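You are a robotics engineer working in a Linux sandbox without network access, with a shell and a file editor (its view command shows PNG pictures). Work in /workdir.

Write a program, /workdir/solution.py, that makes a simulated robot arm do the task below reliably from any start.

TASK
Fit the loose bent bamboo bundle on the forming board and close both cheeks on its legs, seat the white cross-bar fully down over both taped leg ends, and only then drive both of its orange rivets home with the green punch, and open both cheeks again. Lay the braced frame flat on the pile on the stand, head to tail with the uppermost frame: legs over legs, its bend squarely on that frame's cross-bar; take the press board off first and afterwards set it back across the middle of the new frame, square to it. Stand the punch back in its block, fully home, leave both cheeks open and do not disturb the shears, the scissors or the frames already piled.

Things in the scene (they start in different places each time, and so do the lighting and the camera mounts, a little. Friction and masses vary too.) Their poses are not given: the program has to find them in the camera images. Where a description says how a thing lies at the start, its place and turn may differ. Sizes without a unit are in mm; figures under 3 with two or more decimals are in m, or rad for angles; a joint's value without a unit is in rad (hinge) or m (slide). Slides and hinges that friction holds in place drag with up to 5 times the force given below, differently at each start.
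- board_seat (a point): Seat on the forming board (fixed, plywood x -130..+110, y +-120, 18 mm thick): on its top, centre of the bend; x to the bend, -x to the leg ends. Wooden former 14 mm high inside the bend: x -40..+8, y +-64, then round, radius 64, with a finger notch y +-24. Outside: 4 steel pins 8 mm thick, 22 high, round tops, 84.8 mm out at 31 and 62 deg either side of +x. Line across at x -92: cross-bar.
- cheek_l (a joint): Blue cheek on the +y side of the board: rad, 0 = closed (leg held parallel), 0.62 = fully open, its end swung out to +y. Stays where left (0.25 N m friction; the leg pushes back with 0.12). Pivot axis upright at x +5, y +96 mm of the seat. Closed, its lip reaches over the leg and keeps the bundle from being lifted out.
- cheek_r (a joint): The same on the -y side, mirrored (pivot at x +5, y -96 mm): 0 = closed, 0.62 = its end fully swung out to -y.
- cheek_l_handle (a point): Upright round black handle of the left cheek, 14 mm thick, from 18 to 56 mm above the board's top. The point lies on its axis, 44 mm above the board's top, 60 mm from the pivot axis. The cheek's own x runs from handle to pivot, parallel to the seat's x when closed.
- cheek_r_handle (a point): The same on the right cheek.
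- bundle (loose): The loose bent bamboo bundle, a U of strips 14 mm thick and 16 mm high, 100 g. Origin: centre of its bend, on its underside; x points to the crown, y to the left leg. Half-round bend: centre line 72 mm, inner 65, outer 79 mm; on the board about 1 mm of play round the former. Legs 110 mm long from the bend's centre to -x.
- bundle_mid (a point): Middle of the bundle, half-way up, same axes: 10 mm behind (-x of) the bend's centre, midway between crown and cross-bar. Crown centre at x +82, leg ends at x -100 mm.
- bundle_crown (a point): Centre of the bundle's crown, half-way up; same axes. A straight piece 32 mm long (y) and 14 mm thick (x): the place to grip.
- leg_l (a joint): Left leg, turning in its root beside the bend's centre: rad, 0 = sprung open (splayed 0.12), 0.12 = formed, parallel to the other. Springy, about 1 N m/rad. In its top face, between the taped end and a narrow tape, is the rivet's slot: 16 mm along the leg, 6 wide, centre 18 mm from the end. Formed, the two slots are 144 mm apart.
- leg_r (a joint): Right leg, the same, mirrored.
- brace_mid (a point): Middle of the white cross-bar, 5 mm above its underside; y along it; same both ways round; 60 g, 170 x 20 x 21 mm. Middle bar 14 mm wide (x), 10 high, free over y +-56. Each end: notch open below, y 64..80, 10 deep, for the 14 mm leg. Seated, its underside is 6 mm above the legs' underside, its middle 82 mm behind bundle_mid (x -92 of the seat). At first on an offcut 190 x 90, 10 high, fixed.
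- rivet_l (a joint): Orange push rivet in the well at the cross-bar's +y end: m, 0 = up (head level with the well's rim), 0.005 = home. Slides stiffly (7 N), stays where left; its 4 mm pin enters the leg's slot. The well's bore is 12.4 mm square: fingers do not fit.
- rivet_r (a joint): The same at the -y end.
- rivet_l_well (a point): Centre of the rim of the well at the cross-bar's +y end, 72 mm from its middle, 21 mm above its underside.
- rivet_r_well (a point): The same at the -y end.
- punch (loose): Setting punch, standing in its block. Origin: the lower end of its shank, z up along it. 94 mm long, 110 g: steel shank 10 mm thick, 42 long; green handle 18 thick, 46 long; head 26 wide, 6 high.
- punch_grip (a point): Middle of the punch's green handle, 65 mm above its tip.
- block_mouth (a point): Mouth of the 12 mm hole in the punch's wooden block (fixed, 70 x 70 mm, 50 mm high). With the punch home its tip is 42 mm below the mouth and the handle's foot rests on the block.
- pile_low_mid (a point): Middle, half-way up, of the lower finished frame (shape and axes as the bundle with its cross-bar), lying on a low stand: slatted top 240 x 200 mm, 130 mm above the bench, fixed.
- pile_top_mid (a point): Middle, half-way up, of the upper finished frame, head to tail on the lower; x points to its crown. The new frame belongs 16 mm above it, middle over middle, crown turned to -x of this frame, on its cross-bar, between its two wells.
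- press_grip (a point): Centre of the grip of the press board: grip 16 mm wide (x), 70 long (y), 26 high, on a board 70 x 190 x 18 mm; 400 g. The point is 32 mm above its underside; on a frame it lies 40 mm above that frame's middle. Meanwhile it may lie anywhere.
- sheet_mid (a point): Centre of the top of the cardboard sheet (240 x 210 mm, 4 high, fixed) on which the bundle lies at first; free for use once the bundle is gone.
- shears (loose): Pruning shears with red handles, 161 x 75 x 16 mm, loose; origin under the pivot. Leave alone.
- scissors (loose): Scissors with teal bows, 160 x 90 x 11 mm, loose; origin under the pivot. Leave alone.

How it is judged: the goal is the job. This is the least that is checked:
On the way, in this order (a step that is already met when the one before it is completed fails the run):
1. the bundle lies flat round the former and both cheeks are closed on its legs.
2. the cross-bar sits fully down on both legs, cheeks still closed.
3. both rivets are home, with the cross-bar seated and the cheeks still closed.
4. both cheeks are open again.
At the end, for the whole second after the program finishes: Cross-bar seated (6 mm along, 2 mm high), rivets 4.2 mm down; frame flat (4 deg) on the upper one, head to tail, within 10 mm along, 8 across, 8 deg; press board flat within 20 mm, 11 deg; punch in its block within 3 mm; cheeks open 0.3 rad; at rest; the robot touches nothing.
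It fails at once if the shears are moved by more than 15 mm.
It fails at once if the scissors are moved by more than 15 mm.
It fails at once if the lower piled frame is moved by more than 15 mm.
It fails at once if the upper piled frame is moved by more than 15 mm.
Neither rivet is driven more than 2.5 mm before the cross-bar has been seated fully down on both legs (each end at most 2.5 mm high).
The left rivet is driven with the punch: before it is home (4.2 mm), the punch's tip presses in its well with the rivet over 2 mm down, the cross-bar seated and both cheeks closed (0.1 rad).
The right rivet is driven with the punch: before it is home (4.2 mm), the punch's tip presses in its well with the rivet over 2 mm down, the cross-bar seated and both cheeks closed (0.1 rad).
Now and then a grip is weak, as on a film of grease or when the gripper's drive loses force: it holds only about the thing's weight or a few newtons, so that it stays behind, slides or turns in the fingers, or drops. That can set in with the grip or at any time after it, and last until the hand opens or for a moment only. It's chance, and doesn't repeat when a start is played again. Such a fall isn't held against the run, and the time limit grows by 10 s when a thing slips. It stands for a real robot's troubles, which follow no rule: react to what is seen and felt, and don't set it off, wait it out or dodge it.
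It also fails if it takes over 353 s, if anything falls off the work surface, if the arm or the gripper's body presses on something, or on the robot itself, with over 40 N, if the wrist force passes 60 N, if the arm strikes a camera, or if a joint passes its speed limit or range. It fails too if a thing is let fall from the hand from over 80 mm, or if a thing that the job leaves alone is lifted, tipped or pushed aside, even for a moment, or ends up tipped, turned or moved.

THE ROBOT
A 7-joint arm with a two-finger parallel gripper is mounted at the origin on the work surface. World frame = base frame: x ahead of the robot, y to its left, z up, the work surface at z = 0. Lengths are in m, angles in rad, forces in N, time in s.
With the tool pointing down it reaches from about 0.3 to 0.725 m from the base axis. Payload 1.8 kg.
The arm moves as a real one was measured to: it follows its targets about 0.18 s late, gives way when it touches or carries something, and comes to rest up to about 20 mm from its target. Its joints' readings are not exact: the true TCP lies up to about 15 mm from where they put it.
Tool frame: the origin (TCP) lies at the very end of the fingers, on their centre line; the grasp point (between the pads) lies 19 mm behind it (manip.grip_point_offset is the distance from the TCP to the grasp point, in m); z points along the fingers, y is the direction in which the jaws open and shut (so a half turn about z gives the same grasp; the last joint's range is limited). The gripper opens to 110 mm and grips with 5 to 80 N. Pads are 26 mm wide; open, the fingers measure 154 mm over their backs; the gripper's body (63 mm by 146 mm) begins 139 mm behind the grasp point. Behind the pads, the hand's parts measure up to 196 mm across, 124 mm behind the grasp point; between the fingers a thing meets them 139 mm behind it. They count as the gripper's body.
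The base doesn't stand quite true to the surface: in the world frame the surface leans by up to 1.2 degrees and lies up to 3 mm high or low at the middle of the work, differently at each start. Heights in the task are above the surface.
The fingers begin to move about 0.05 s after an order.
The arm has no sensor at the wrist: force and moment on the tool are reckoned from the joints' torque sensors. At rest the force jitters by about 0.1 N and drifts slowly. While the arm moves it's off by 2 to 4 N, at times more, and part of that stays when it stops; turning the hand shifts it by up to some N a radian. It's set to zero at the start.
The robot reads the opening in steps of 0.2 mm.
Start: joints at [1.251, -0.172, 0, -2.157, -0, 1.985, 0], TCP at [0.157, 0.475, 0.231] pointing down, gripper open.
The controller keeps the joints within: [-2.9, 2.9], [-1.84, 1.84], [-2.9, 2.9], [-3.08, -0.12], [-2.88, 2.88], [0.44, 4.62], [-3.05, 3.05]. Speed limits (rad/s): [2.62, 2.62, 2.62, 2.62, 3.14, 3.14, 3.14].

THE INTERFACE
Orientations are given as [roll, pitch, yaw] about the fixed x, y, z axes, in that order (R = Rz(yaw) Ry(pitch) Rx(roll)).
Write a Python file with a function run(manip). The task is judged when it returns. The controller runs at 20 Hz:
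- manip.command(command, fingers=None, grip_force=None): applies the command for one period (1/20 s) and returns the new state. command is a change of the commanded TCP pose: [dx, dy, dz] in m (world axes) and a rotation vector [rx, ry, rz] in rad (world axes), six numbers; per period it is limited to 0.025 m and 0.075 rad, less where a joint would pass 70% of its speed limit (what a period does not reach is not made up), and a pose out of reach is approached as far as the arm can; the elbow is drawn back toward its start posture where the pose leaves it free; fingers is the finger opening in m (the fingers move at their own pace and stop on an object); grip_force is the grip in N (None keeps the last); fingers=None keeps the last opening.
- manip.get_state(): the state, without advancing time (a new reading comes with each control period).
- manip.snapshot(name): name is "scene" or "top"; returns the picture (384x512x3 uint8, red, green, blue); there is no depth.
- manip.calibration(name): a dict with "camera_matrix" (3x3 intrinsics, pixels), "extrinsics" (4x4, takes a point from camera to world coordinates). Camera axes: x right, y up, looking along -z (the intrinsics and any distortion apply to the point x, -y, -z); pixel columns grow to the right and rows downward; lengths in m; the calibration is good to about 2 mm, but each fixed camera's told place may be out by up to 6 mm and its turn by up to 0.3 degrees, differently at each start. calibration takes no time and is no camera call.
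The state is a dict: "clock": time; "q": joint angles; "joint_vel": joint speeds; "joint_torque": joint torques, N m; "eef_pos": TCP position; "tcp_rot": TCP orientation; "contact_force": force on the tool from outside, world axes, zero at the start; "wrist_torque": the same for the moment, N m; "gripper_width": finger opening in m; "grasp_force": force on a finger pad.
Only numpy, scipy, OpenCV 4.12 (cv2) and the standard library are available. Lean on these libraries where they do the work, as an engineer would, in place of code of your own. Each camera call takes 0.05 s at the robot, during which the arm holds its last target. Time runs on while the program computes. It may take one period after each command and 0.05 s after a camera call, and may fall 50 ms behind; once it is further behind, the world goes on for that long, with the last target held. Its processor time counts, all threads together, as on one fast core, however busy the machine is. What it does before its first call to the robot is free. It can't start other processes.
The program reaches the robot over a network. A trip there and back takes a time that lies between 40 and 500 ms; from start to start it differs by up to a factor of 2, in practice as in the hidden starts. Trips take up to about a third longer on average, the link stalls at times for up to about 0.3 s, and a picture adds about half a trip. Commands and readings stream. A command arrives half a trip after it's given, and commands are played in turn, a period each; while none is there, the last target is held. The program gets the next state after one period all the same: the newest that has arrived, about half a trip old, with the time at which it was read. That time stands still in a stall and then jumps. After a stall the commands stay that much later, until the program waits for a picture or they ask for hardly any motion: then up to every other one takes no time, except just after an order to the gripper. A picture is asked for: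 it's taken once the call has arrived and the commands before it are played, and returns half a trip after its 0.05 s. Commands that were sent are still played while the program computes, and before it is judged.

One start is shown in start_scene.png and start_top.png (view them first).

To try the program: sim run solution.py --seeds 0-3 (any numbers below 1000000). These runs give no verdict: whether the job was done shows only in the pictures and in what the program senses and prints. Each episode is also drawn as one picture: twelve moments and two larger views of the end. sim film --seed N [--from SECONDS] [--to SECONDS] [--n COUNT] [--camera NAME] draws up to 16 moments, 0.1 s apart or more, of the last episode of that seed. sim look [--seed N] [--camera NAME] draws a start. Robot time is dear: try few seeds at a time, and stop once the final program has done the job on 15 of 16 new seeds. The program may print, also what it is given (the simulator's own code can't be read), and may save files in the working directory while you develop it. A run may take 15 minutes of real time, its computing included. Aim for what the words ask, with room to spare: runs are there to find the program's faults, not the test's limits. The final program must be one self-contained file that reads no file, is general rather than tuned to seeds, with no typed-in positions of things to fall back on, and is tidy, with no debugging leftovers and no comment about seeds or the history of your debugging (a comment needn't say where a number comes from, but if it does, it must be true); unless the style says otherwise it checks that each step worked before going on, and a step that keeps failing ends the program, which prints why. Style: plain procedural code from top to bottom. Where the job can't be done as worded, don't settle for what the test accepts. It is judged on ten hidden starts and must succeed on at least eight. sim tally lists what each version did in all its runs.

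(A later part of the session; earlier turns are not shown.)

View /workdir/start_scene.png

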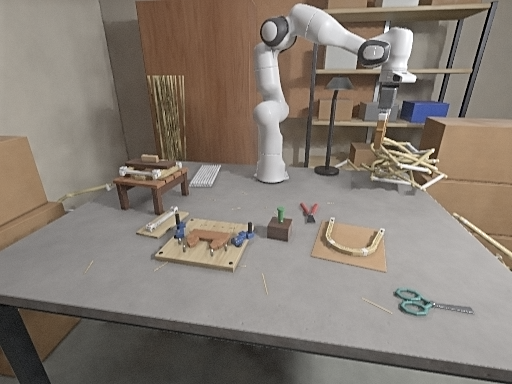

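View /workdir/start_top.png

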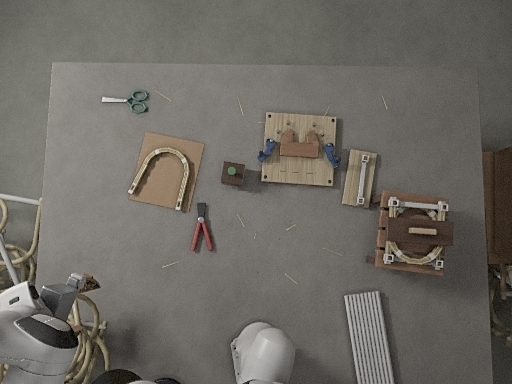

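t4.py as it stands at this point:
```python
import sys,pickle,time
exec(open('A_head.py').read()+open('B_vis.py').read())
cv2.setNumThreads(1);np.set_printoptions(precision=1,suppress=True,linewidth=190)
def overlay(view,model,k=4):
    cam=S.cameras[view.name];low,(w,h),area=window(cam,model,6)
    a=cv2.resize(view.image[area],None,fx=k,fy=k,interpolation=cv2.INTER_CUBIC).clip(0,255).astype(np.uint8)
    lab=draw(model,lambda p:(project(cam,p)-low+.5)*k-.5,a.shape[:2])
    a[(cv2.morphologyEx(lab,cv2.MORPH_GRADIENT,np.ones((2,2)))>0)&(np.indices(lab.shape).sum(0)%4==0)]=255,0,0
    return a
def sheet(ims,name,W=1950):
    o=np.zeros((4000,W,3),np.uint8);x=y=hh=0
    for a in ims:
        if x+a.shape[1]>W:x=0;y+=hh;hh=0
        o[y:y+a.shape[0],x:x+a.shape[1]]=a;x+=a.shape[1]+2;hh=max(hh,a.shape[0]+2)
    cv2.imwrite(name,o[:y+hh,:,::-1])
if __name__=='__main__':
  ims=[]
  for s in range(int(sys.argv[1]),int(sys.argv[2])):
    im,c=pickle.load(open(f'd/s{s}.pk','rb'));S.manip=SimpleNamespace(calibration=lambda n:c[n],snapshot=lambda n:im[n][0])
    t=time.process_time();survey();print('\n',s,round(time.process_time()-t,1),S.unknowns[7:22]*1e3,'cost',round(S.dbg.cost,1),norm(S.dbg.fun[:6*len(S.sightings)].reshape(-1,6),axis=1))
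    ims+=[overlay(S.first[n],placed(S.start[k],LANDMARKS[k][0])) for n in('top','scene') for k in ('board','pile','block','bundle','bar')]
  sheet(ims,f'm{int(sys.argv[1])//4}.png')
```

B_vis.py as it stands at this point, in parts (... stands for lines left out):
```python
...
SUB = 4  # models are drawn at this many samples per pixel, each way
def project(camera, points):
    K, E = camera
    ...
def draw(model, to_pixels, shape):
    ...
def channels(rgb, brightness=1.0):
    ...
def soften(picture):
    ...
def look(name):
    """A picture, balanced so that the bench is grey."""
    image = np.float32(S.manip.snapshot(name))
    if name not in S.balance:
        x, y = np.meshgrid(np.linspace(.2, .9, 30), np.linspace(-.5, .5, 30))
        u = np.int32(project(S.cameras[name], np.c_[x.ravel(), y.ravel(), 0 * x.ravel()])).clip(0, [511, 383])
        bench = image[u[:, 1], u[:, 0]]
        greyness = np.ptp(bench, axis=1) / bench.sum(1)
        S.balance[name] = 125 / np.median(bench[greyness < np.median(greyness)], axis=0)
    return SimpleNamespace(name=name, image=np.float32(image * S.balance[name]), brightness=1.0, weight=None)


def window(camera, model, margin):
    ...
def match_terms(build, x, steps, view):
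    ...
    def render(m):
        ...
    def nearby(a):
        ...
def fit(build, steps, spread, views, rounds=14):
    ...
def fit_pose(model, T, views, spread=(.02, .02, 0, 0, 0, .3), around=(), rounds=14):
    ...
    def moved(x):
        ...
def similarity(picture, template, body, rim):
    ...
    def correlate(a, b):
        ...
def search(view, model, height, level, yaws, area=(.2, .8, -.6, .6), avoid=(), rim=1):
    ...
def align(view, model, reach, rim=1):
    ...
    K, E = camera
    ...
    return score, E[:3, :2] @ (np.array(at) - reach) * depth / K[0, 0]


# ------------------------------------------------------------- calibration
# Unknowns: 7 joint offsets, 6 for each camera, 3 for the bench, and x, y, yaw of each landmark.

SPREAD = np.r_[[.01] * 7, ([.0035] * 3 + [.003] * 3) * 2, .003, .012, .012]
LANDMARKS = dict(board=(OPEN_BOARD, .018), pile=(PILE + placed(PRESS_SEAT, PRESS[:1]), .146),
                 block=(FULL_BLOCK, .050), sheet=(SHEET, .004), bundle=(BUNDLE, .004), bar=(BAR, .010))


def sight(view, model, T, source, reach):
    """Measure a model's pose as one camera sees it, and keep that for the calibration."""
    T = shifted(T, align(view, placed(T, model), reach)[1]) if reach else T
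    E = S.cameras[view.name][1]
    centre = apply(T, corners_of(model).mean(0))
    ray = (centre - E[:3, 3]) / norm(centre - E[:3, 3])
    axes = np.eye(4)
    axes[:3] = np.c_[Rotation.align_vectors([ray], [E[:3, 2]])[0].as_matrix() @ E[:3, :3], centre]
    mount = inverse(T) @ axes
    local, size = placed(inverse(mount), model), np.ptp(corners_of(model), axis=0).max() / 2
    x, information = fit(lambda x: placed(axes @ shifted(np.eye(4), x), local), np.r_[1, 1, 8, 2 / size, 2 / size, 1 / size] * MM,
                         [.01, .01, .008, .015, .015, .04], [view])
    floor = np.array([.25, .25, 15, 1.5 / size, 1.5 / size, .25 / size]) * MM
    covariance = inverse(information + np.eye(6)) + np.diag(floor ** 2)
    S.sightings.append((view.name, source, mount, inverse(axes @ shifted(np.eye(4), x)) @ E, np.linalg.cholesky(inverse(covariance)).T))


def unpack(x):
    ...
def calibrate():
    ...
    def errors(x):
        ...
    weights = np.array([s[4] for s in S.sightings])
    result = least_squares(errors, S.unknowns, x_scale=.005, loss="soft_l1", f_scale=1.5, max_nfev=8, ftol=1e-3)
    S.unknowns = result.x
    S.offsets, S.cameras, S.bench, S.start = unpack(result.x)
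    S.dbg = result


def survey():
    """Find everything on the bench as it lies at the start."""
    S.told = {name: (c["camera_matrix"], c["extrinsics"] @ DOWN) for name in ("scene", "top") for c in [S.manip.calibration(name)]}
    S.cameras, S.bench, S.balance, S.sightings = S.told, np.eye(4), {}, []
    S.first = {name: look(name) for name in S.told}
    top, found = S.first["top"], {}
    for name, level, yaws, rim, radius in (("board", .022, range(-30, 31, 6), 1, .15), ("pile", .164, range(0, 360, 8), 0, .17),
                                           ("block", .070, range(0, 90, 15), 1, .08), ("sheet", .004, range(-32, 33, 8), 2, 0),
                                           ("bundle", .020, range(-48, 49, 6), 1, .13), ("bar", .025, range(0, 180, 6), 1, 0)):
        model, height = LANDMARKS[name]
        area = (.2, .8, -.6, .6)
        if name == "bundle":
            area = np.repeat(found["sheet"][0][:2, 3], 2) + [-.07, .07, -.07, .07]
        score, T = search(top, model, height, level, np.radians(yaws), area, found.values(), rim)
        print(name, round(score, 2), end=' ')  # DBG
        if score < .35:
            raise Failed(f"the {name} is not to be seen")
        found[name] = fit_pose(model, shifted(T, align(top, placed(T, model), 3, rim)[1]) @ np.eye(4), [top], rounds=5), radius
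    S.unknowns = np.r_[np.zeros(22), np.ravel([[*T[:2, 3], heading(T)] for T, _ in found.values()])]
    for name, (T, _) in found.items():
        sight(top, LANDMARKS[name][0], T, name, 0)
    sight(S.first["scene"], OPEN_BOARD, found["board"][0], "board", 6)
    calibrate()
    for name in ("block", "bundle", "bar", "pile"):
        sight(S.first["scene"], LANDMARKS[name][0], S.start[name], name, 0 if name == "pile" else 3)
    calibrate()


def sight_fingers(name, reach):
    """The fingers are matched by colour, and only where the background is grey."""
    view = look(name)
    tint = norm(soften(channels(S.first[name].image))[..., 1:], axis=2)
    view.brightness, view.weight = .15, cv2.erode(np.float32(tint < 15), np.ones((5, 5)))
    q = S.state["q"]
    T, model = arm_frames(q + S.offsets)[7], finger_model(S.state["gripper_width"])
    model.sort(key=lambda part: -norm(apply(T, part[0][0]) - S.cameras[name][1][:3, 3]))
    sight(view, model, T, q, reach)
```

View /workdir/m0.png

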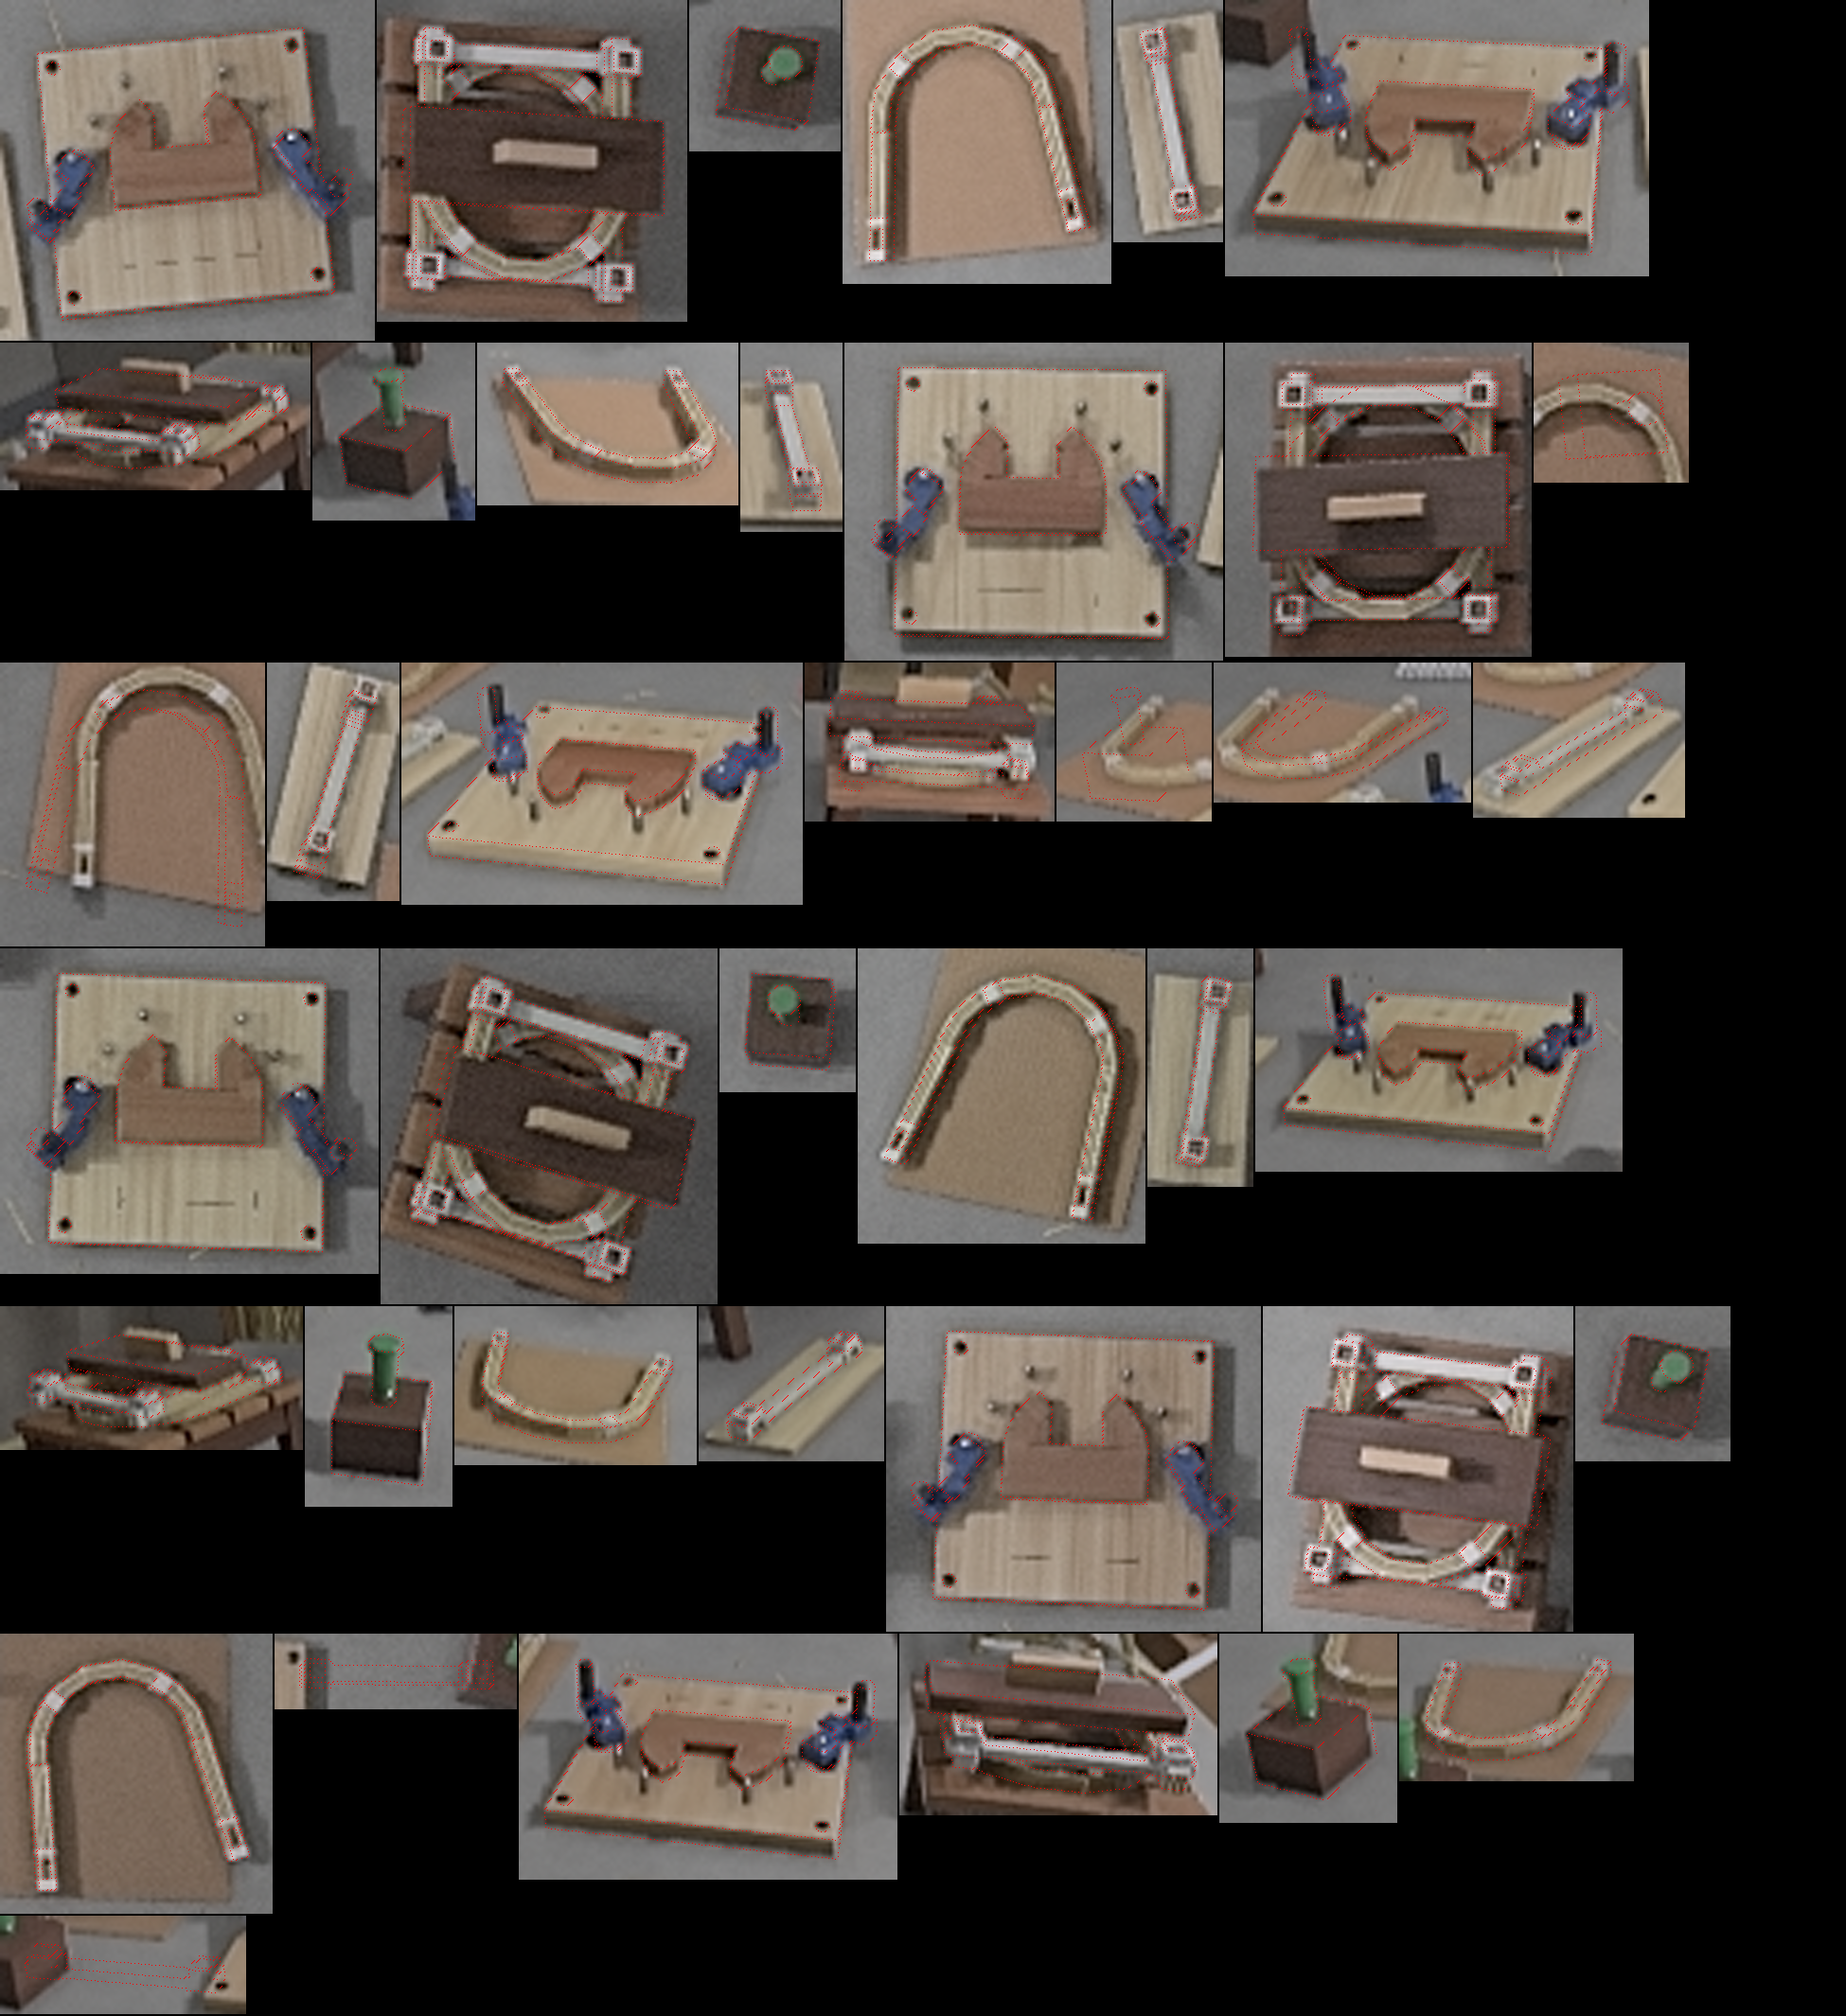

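```bash
cd /workdir; python3 - <<'E'
s=open('B_vis.py').read()
s=s.replace("/ bench.sum(1)","/ (bench.sum(1) + 1)")
a=s.index("LANDMARKS =");b=s.index("def sight(")
s=s[:a]+'''LANDMARKS = dict(board=(OPEN_BOARD, .018), block=(FULL_BLOCK, .050), sheet=(SHEET, .004), offcut=(OFFCUT, .010),
                 press=(PRESS, .162))


'''+s[b:]
a=s.index("def survey");b=s.index("def sight_fingers")
s=s[:a]+'''def greenness(view):
    rgb = soften(view.image)
    return (rgb[..., 1] - rgb[..., ::2].max(2)) / (rgb.sum(2) + 60)


def on_level(name, pixel, level):
    """Where a pixel's ray meets a level above the bench."""
    K, E = S.cameras[name]
    E = inverse(S.bench) @ E
    ray = E[:3, :3] @ inverse(K) @ [*pixel, 1]
    return apply(S.bench, E[:3, 3] + ray * (level - E[2, 3]) / ray[2])


def round_about(point, reach):
    return np.repeat(point[:2], 2) + np.array([-1, 1, -1, 1]) * reach


def find(what, view, model, height, level, degrees, **where):
    score, T = search(view, model, height, level, np.radians(degrees), **where)
    print(what, round(score, 2), end=' ')  # DBG
    if score < .35:
        raise Failed(f"the {what} is not to be seen")
    return fit_pose(model, shifted(T, align(view, placed(T, model), 3)[1] * [1, 1, 0]), [view], rounds=6)


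def survey():
    """Find the landmarks as they lie at the start, and match the cameras to each other."""
    S.told = {name: (c["camera_matrix"], c["extrinsics"] @ DOWN) for name in ("scene", "top") for c in [S.manip.calibration(name)]}
    S.cameras, S.bench, S.balance, S.sightings = S.told, np.eye(4), {}, []
    S.first = {name: look(name) for name in S.told}
    top = S.first["top"]
    head = on_level("top", cv2.minMaxLoc(cv2.blur(greenness(top), (5, 5)))[3], .102)
    block = find("punch", top, FULL_BLOCK, .050, .070, range(0, 90, 15), area=round_about(head, .02))
    board = find("forming board", top, OPEN_BOARD, .018, .022, range(-36, 37, 6))
    taken = [(board, .15), (block, .08)]
    pile = find("pile", top, PILE + placed(PRESS_SEAT, PRESS[:1]), .146, .164, range(-45, 46, 9), avoid=taken)
    press = find("press board", top, PRESS, .162, .190, np.degrees(heading(pile)) + np.arange(-15, 16, 5),
                 area=round_about(pile[:3, 3], .04))
    taken.append((press, .17))
    sheet = find("sheet", top, SHEET, .004, .004, range(-40, 41, 8), avoid=taken, rim=2)
    offcut = find("offcut", top, OFFCUT, .010, .010, range(50, 131, 8), avoid=taken + [(sheet, .14)], rim=2)
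    found = dict(board=board, block=block, sheet=sheet, offcut=offcut, press=press)
    S.unknowns = np.r_[np.zeros(22), np.ravel([[*T[:2, 3], heading(T)] for T in found.values()])]
    for view in S.first.values():
        view.brightness = LUM
    for name, T in found.items():
        sight(top, LANDMARKS[name][0], T, name, 0)
    sight(S.first["scene"], OPEN_BOARD, board, "board", 6)
    calibrate()
    for name in list(found)[1:]:
        sight(S.first["scene"], LANDMARKS[name][0], S.start[name], name, 3)
    calibrate()
    for view in S.first.values():
        view.brightness = 1


def find_pile(view, near, cover=()):
    """Pose of the uppermost of the two piled frames; the pile looks much the same turned end for end."""
    options = []
    for turn in (0, np.pi):
        T = near @ pose(0, 0, 0, turn) @ pose(.010)
        T = shifted(T, align(view, placed(T, PILE) + list(cover), 4)[1] * [1, 1, 0])
        x = fit(lambda x: placed(T @ pose(x[0], x[1], 0, x[2]), PILE) + list(cover), [.0012, .0012, .012], [.02, .02, .2], [view])[0]
        T = T @ pose(x[0], x[1], 0, x[2])
        options.append((align(view, placed(T, PILE) + list(cover), 1, 0)[0], T))
    print('pile',np.round([o[0] for o in options],2).tolist())  # DBG
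    return max(options, key=lambda option: option[0])[1]


'''+s[b:]
open('B_vis.py','w').write(s)
s=open('A_head.py').read()
s=s.rstrip()+'\nOFFCUT = [prism(rect(-45, 45, -95, 95), -10, 0, "ply")]\n\n\n'
open('A_head.py','w').write(s)
s=open('t4.py').read()
s=s[:s.index("    ims+=")].replace("  ims=[]","  ims=[];LUM=float(sys.argv[3]);keep={}")+'''    top=S.first['top'];st=S.start
    st['pile']=find_pile(top,st['press']@pose(z=-.016))
    st['bundle']=find('bundle',top,BUNDLE,.004,.02,range(-48,49,6),area=round_about(st['sheet'][:3,3],.07))
    st['bar']=find('bar',top,BAR,.01,.025,np.degrees(heading(st['offcut']))+np.arange(-24,25,6),area=round_about(st['offcut'][:3,3],.035));print()
    M={k:v[0] for k,v in LANDMARKS.items()};M.update(pile=PILE,bundle=BUNDLE,bar=BAR)
    ims+=[overlay(S.first[n],placed(S.start[k],M[k]),3) for n in('top','scene') for k in M]
    keep[s]=(S.cameras,S.first,st)
  pickle.dump(keep,open(f'd/keep{sys.argv[1]}.pk','wb'))
  sheet(ims,f'm{int(sys.argv[1])//4}.png')
'''
open('t4.py','w').write(s)
E
export OMP_NUM_THREADS=1 OPENBLAS_NUM_THREADS=1; for L in 1 .15 .4; do for l in 0 4 8 12; do python3 t4.py $l $((l+4)) $L > o$l.txt 2>&1 & done; wait; cat o0.txt o4.txt o8.txt o12.txt | grep cost; echo; done; cat o0.txt o4.txt o8.txt o12.txt | grep -v cost
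```

View /workdir/m0.png

```text
 0 3.1 [ 5.5  1.1 -2.9 -5.8 -5.2 -5.2  0.3  0.1 -0.7 -0.6  0.8  1.9  3.5  8.5 -1.1] cost 87.3 [ 1.3  1.   5.8  2.3  2.   5.3  4.7 17.2  8.4  3.9]
 1 3.4 [-4.9  5.1  1.5  2.   2.  -4.2 -0.1 -0.2  1.2 -0.5 -0.7  0.4 -2.6  0.3  2.2] cost 86.3 [ 7.   2.2  5.9  1.6  1.6  4.9  2.1 10.4  7.7 11.4]
 2 3.1 [ 9.8  0.6  6.  -7.6 -0.3 -3.6 -0.  -1.3 -4.5  0.6  2.1  5.1 -1.   7.2 -1.3] cost 46.3 [1.6 1.  5.5 3.  1.9 3.9 3.  4.9 4.1 2.2]
 3 2.5 [ 1.4 -2.2  1.4 -1.6  2.8 -0.2  1.   0.3 -0.2  0.5  1.7  2.2 -1.   0.6 -9.2] cost 68.9 [ 1.8  0.8  1.9  5.3  7.4  2.1  2.5  2.1 19.3  2.5]
 4 3.6 [-2.2 -1.9 -1.3  1.4 -4.8 -1.4  0.5  0.3  0.9 -0.2 -0.1  2.7  0.2 -1.   6.1] cost 41.5 [5.3 1.  2.8 1.  2.5 6.  2.3 2.9 3.6 4.2]
 5 3.4 [-5.1  0.9 -2.4 -5.8 -0.6 -4.8 -0.2 -0.2  2.7  0.2 -1.1  0.1 -0.3  7.5  2.6] cost 31.8 [3.4 0.9 3.8 1.3 3.  2.5 3.  1.7 3.1 2.8]
 6 2.7 [-1.1 -0.6 -0.4 -0.5 -0.1 -3.8  1.1  0.6 -0.4  0.9 -1.2  4.6  0.6 -0.6  7.2] cost 26.3 [3.4 1.9 1.6 1.6 1.4 1.5 3.3 6.  1.9 2. ]
 7 2.9 [-0.1  1.3 -1.7 -5.4 -1.1  4.5  0.5 -0.1  1.   0.7  0.6 -3.4  0.5 10.8 -3.3] cost 34.0 [3.7 0.7 1.3 1.7 1.4 5.1 2.7 5.5 1.7 1.6]
 8 3.4 [ 0.7 -2.1  2.8 -0.4  0.9 -3.8 -0.4  0.8  0.3  0.9  0.2  3.7 -2.2 -8.4  6.6] cost 29.9 [2.7 0.7 1.8 3.8 1.8 3.7 1.2 2.1 4.9 1.9]
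 9 3.6 [ 5.  -0.5  3.7  0.1 -4.6 -0.3  0.9 -0.  -0.3  0.1  2.3 -0.6 -2.8 -2.9  4.1] cost 32.6 [4.2 1.7 0.6 1.6 5.  3.3 2.8 0.8 3.6 2.9]
 10 3.2 [-0.5 -3.4  0.8 -4.3 -1.2 -2.4  0.1  0.5  0.2  0.1 -0.1  2.3 -1.   3.6  2.3] cost 51.1 [ 2.4  1.   2.5  1.8  1.9  2.4  1.9 13.3  2.1  3.9]
 11 3.2 [-3.7  1.7  0.1  0.7  0.9 -1.3  0.6 -1.5  2.2  1.3  0.2  0.3 -2.1 -5.3 -0.8] cost 19.9 [1.6 0.7 2.3 1.8 1.3 2.5 2.5 1.4 3.4 3.1]
 12 3.7 [-1.6  0.7  0.8  5.5  1.8  3.5  0.2 -0.3  0.8  0.8  0.2 -3.  -1.5 -7.3 -1. ] cost 24.5 [4.9 0.6 1.5 1.3 1.5 3.4 1.  2.  2.7 2.2]
 13 3.1 [ 5.8  1.6  3.7 -2.1 -3.6 -0.4 -0.2 -1.3 -1.3  0.8  1.2 -0.8 -1.8  0.   7.9] cost 16.0 [2.3 0.8 0.9 0.6 1.2 2.3 2.3 2.1 2.3 0.9]
 14 2.8 [-0.4  0.6  0.  -0.3  0.3 -2.   0.4 -0.6  1.2  0.2 -1.3  1.4 -0.9 -7.5 -9.9] cost 16.3 [2.8 0.8 1.3 0.8 0.4 2.6 2.  2.9 1.7 2.4]
 15 3.6 [-0.   3.6  2.4 -7.9  1.5 -4.   0.2 -1.1 -0.8  0.9  0.2 -1.3 -1.4 11.3 -0.2] cost 27.8 [4.5 1.1 0.8 1.3 1.4 2.5 3.4 1.9 1.4 4. ]

 0 3.6 [ 3.3  1.3 -4.  -1.9 -4.7 -2.4  0.1 -0.2  1.5  0.   0.6  0.2  2.3  3.  -1.3] cost 140.5 [ 3.   2.5 27.3  0.8  3.9  5.9  6.9 19.8  4.1 11.2]
 1 3.3 [-6.9  8.   2.6  0.9 -2.1  0.5  0.6 -0.7  0.7 -0.4 -1.4 -0.9 -3.   1.7 11.4] cost 39.1 [5.9 1.2 1.6 1.5 0.7 3.1 1.4 3.9 7.5 1.9]
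 2 3.5 [ 3.4 -0.9  1.5 -6.  -0.6 -1.3  0.2 -0.2 -1.6  0.   0.5  1.7  0.1  5.4 -0.3] cost 76.2 [ 4.9  1.7  6.1  1.6  1.9  5.9  2.6  4.5 10.3 12. ]
 3 3.5 [ 1.1 -1.5  1.8 -2.   1.7  1.2 -0.1  0.3 -0.9  0.7  0.7 -0.6 -0.9  0.6 -1.3] cost 71.7 [ 5.1  0.7  1.5  4.3  4.2  2.   3.  10.4 12.2  5.1]
 4 3.1 [-4.1 -2.5 -2.5 -0.5 -6.8 -4.9  1.9 -0.4  3.4  0.7  0.2  7.2 -0.6 -5.2  9. ] cost 25.6 [3.4 0.8 2.3 1.2 1.7 2.8 1.9 3.2 1.  1.9]
 5 3.7 [-3.7  0.6 -2.  -4.9 -1.9 -5.7  0.4  0.   2.8  0.4 -0.4 -0.6 -0.8  7.6  2.3] cost 33.8 [2.6 2.2 6.4 1.2 0.4 1.7 4.7 3.9 1.  3.1]
 6 3.7 [-1.8 -3.4  1.1 -0.8 -2.3 -6.5  1.6  0.7 -0.6  0.9  0.8  4.3 -0.4 -1.5  7.2] cost 21.6 [4.6 0.7 1.3 0.8 1.2 2.6 1.  3.8 0.9 2.3]
 7 3.8 [-0.   1.2 -2.3 -5.  -0.2  4.5  0.3 -0.8  1.1  0.7  0.8 -2.5  0.8 10.5 -9.2] cost 14.9 [3.5 0.5 0.8 1.8 1.  2.9 0.8 1.1 1.1 1.1]
 8 3.3 [-1.5 -2.7  2.4  1.5  0.7 -0.1  0.5  0.4 -0.2  0.4  0.1  0.3 -2.  -3.9  1.4] cost 28.0 [1.8 0.7 3.2 3.8 2.1 2.2 0.7 2.8 6.  1.5]
 9 3.1 [ 4.2 -0.4  2.5  0.4 -3.2  0.5  0.2  0.1 -0.6  0.2  1.1 -1.  -1.5 -2.1  3.8] cost 32.8 [3.5 0.5 0.6 1.4 6.8 3.7 1.7 1.6 4.6 3.6]
 10 3.0 [-0.6 -2.5 -0.1 -4.6 -0.8 -1.6  0.1  0.4  1.3  0.5  0.1  0.1 -1.2  3.7  0.6] cost 54.3 [ 4.5  0.3 12.4  1.4  3.1  2.1  0.8  8.9  3.2  2.8]
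 11 2.4 [-3.5  0.7  0.5  0.1  0.1 -2.3  1.6 -0.7  1.5  0.4  0.2  1.6 -1.5 -8.1 -4.5] cost 19.1 [2.8 1.1 1.  1.  1.7 3.2 2.3 1.5 1.6 3.4]
 12 3.8 [  0.1  -1.4   0.8   4.9   3.8  -0.7   0.7   0.4   0.7  -0.5   1.4   2.5  -1.2  -9.6 -11.6] cost 21.0 [3.4 0.7 1.6 1.1 0.6 3.4 1.8 2.7 2.7 1.1]
 13 3.4 [ 2.5  0.5  0.9 -1.8 -0.8  0.1  0.1 -0.1 -1.9  0.3 -0.2 -0.   0.9  1.7  0.8] cost 48.1 [ 3.1  1.3 11.5  2.2  1.1  4.   2.6  3.5  4.8  4.3]
 14 3.8 [-0.5  1.6 -0.4 -0.3  2.3 -0.8  0.3 -1.   0.5  1.   0.3 -0.9 -0.1 -4.7 -9. ] cost 12.6 [2.3 0.7 3.4 1.  0.5 2.2 1.5 0.9 1.1 1.6]
 15 3.9 [ 0.5  2.1  2.4 -7.2  1.4 -4.7  0.3 -0.4 -0.7  0.3  0.3 -0.1 -1.5  8.  -0.5] cost 19.8 [4.  0.8 1.3 1.9 1.5 2.4 1.1 1.  2.5 1.4]

 0 3.4 [ 4.9  1.2 -2.8 -5.2 -4.4 -4.1  0.4  0.1 -0.2 -0.2  1.   0.3  2.7  7.9 -2. ] cost 61.6 [ 2.5  1.6 12.2  2.3  1.8  1.3  2.9 13.5  2.6  1.5]
 1 3.7 [-4.8  5.1  1.7  2.4  2.1 -3.9  0.1 -0.3  1.1 -0.4 -0.8 -0.1 -2.7 -0.4  2.1] cost 94.5 [ 9.8  2.1  2.5  1.9  1.3  4.3  2.3 11.9  8.5 12.9]
 2 3.6 [ 6.2 -0.2  3.7 -8.5 -0.3 -2.2  0.2 -0.4 -3.6  0.2  1.1  3.  -0.   8.5 -0.6] cost 45.9 [2.7 1.3 5.7 2.  2.2 1.5 3.5 4.  5.6 3.3]
 3 3.4 [ 0.9 -1.6  1.7 -2.2  1.4  0.8  0.3  0.4 -0.9  0.7  0.5  0.2 -0.8  1.  -1.2] cost 62.1 [ 3.2  1.2  2.   1.1  5.8  2.   2.7  7.9 13.1  4. ]
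 4 3.7 [-2.7 -2.8 -1.5  1.1 -5.3 -2.7  0.2  0.3  1.2 -0.5 -0.7  3.7  0.2 -1.4  7.1] cost 38.2 [7.5 0.8 2.  1.  2.4 5.7 2.3 2.4 1.7 2.9]
 5 3.8 [-4.3  0.3 -2.1 -4.4 -1.6 -4.9  0.5 -0.3  3.2  0.3 -0.8  0.8 -0.8  9.1  4.3] cost 25.1 [3.6 1.  0.7 1.3 1.4 2.  2.6 2.9 3.2 3.1]
 6 3.1 [-2.4 -3.8  0.7 -0.3 -2.5 -5.4  1.   0.8  0.3 -0.2  0.2  2.1 -0.9 -0.3  4.8] cost 29.4 [3.3 1.2 3.4 1.2 1.3 2.  2.7 6.7 1.5 1.8]
 7 3.7 [-0.2  0.3 -2.6 -6.7  1.2  2.5  0.3 -0.   0.8  0.5  0.3 -1.6  1.6  9.3 -5.1] cost 30.4 [4.7 0.5 1.  1.3 1.7 5.3 2.5 3.5 1.5 1.8]
 8 2.5 [ 0.1 -1.5  2.8  0.2  1.1 -2.5 -0.1  1.5  0.1  0.7  0.3  4.5 -2.  -7.9  5.4] cost 23.3 [2.9 0.7 1.3 3.2 1.9 2.6 1.5 2.1 3.2 1.9]
 9 2.6 [ 4.3 -0.4  2.7  1.  -2.6  0.8  0.3  0.2 -1.6  0.2  0.8 -1.5 -1.1 -2.1  2.4] cost 37.1 [5.4 1.2 1.  1.8 5.7 2.8 2.3 2.8 4.2 2.7]
 10 2.9 [-0.8 -3.4  0.5 -4.  -1.2 -2.5  0.3  0.6  0.6  0.  -0.   2.  -1.1  3.4  1.8] cost 48.9 [ 4.5  0.6  3.1  1.4  2.4  2.7  1.2 11.1  2.6  2.9]
 11 3.6 [ -2.1   1.5   0.6  -1.8  -0.5  -3.5   2.   -1.5   2.1   1.3  -0.2   1.6  -2.1 -10.3  -4. ] cost 16.1 [1.7 1.3 1.2 1.3 1.  2.7 2.2 0.9 2.2 2.3]
 12 3.5 [ -0.1   0.8   0.5  -0.3   3.4  -1.   -0.3  -0.9   0.6   0.4   0.    0.7  -0.8 -14.2 -14. ] cost 20.8 [4.  0.9 1.6 1.6 1.  2.2 1.2 2.2 4.1 1.5]
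 13 3.7 [ 3.6  2.2  2.5 -2.8 -2.1 -0.2 -0.9 -1.9 -0.7  1.4  2.5 -0.5 -1.2  0.1  9.2] cost 15.3 [2.9 0.2 1.2 1.1 0.9 1.9 0.9 1.9 3.3 1.4]
 14 3.0 [ -1.3   2.9  -0.7  -2.2   2.2   0.   -0.5  -2.3   0.5   1.7  -0.9   0.5  -0.   -5.4 -11.7] cost 13.2 [1.9 1.  1.3 1.3 0.7 2.4 1.6 1.2 2.1 1.7]
 15 2.4 [ 0.3  2.5  2.4 -7.2  1.3 -4.8  0.2 -0.3 -0.6  0.2  0.1  0.2 -1.7  8.   0.2] cost 35.5 [4.8 1.3 1.6 1.9 1.4 4.1 1.5 3.6 1.9 4.6]

punch 0.77 forming board 0.89 pile 0.74 press board 0.89 sheet 0.89 offcut 0.77 
pile [0.53, 0.65]
bundle 0.81 bar 0.61 
punch 0.6 forming board 0.89 pile 0.62 press board 0.82 sheet 0.94 offcut 0.82 
pile [0.53, 0.64]
bundle 0.87 bar 0.55 
punch 0.67 forming board 0.88 pile 0.75 press board 0.87 sheet 0.86 offcut 0.79 
pile [0.51, 0.66]
bundle 0.82 bar 0.58 
punch 0.72 forming board 0.89 pile 0.67 press board 0.82 sheet 0.89 offcut 0.64 
pile [0.53, 0.69]
bundle 0.85 bar 0.23 Traceback (most recent call last):
  File "/workdir/t4.py", line 24, in <module>
    st['bar']=find('bar',top,BAR,.01,.025,np.degrees(heading(st['offcut']))+np.arange(-24,25,6),area=round_about(st['offcut'][:3,3],.035));print()
              ~~~~^^^^^^^^^^^^^^^^^^^^^^^^^^^^^^^^^^^^^^^^^^^^^^^^^^^^^^^^^^^^^^^^^^^^^^^^^^^^^^^^^^^^^^^^^^^^^^^^^^^^^^^^^^^^^^^^^^^^^^^^
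  File "<string>", line 433, in find
Failed: the bar is not to be seen
punch 0.67 forming board 0.86 pile 0.71 press board 0.86 sheet 0.82 offcut 0.75 
pile [0.51, 0.64]
bundle 0.81 bar 0.6 
punch 0.68 forming board 0.87 pile 0.63 press board 0.78 sheet 0.91 offcut 0.76 
pile [0.48, 0.58]
bundle 0.85 bar 0.65 
punch 0.63 forming board 0.88 pile 0.73 press board 0.85 sheet 0.86 offcut 0.79 
pile [0.54, 0.69]
bundle 0.86 bar 0.64 
punch 0.75 forming board 0.89 pile 0.68 press board 0.84 sheet 0.89 offcut 0.76 
pile [0.53, 0.7]
bundle 0.85 bar 0.68 
punch 0.75 forming board 0.86 pile 0.77 press board 0.9 sheet 0.87 offcut 0.71 
pile [0.53, 0.64]
bundle 0.83 bar 0.62 
punch 0.63 forming board 0.88 pile 0.63 press board 0.71 sheet 0.93 offcut 0.83 
pile [0.5, 0.62]
bundle 0.85 bar 0.54 
punch 0.62 forming board 0.9 pile 0.73 press board 0.89 sheet 0.89 offcut 0.8 
pile [0.52, 0.66]
bundle 0.87 bar 0.63 
punch 0.74 forming board 0.88 pile 0.68 press board 0.86 sheet 0.89 offcut 0.8 
pile [0.54, 0.65]
bundle 0.82 bar 0.67 
punch 0.61 forming board 0.88 pile 0.61 press board 0.71 sheet 0.9 offcut 0.79 
pile [0.46, 0.58]
bundle 0.85 bar 0.57 
punch 0.77 forming board 0.89 pile 0.62 press board 0.79 sheet 0.91 offcut 0.78 
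pile [0.51, 0.63]
bundle 0.85 bar 0.59 
punch 0.68 forming board 0.85 pile 0.61 press board 0.69 sheet 0.89 offcut 0.69 
pile [0.43, 0.59]
bundle 0.86 bar 0.66 
punch 0.6 forming board 0.9 pile 0.76 press board 0.84 sheet 0.92 offcut 0.83 
pile [0.51, 0.66]
bundle 0.87 bar 0.59
```

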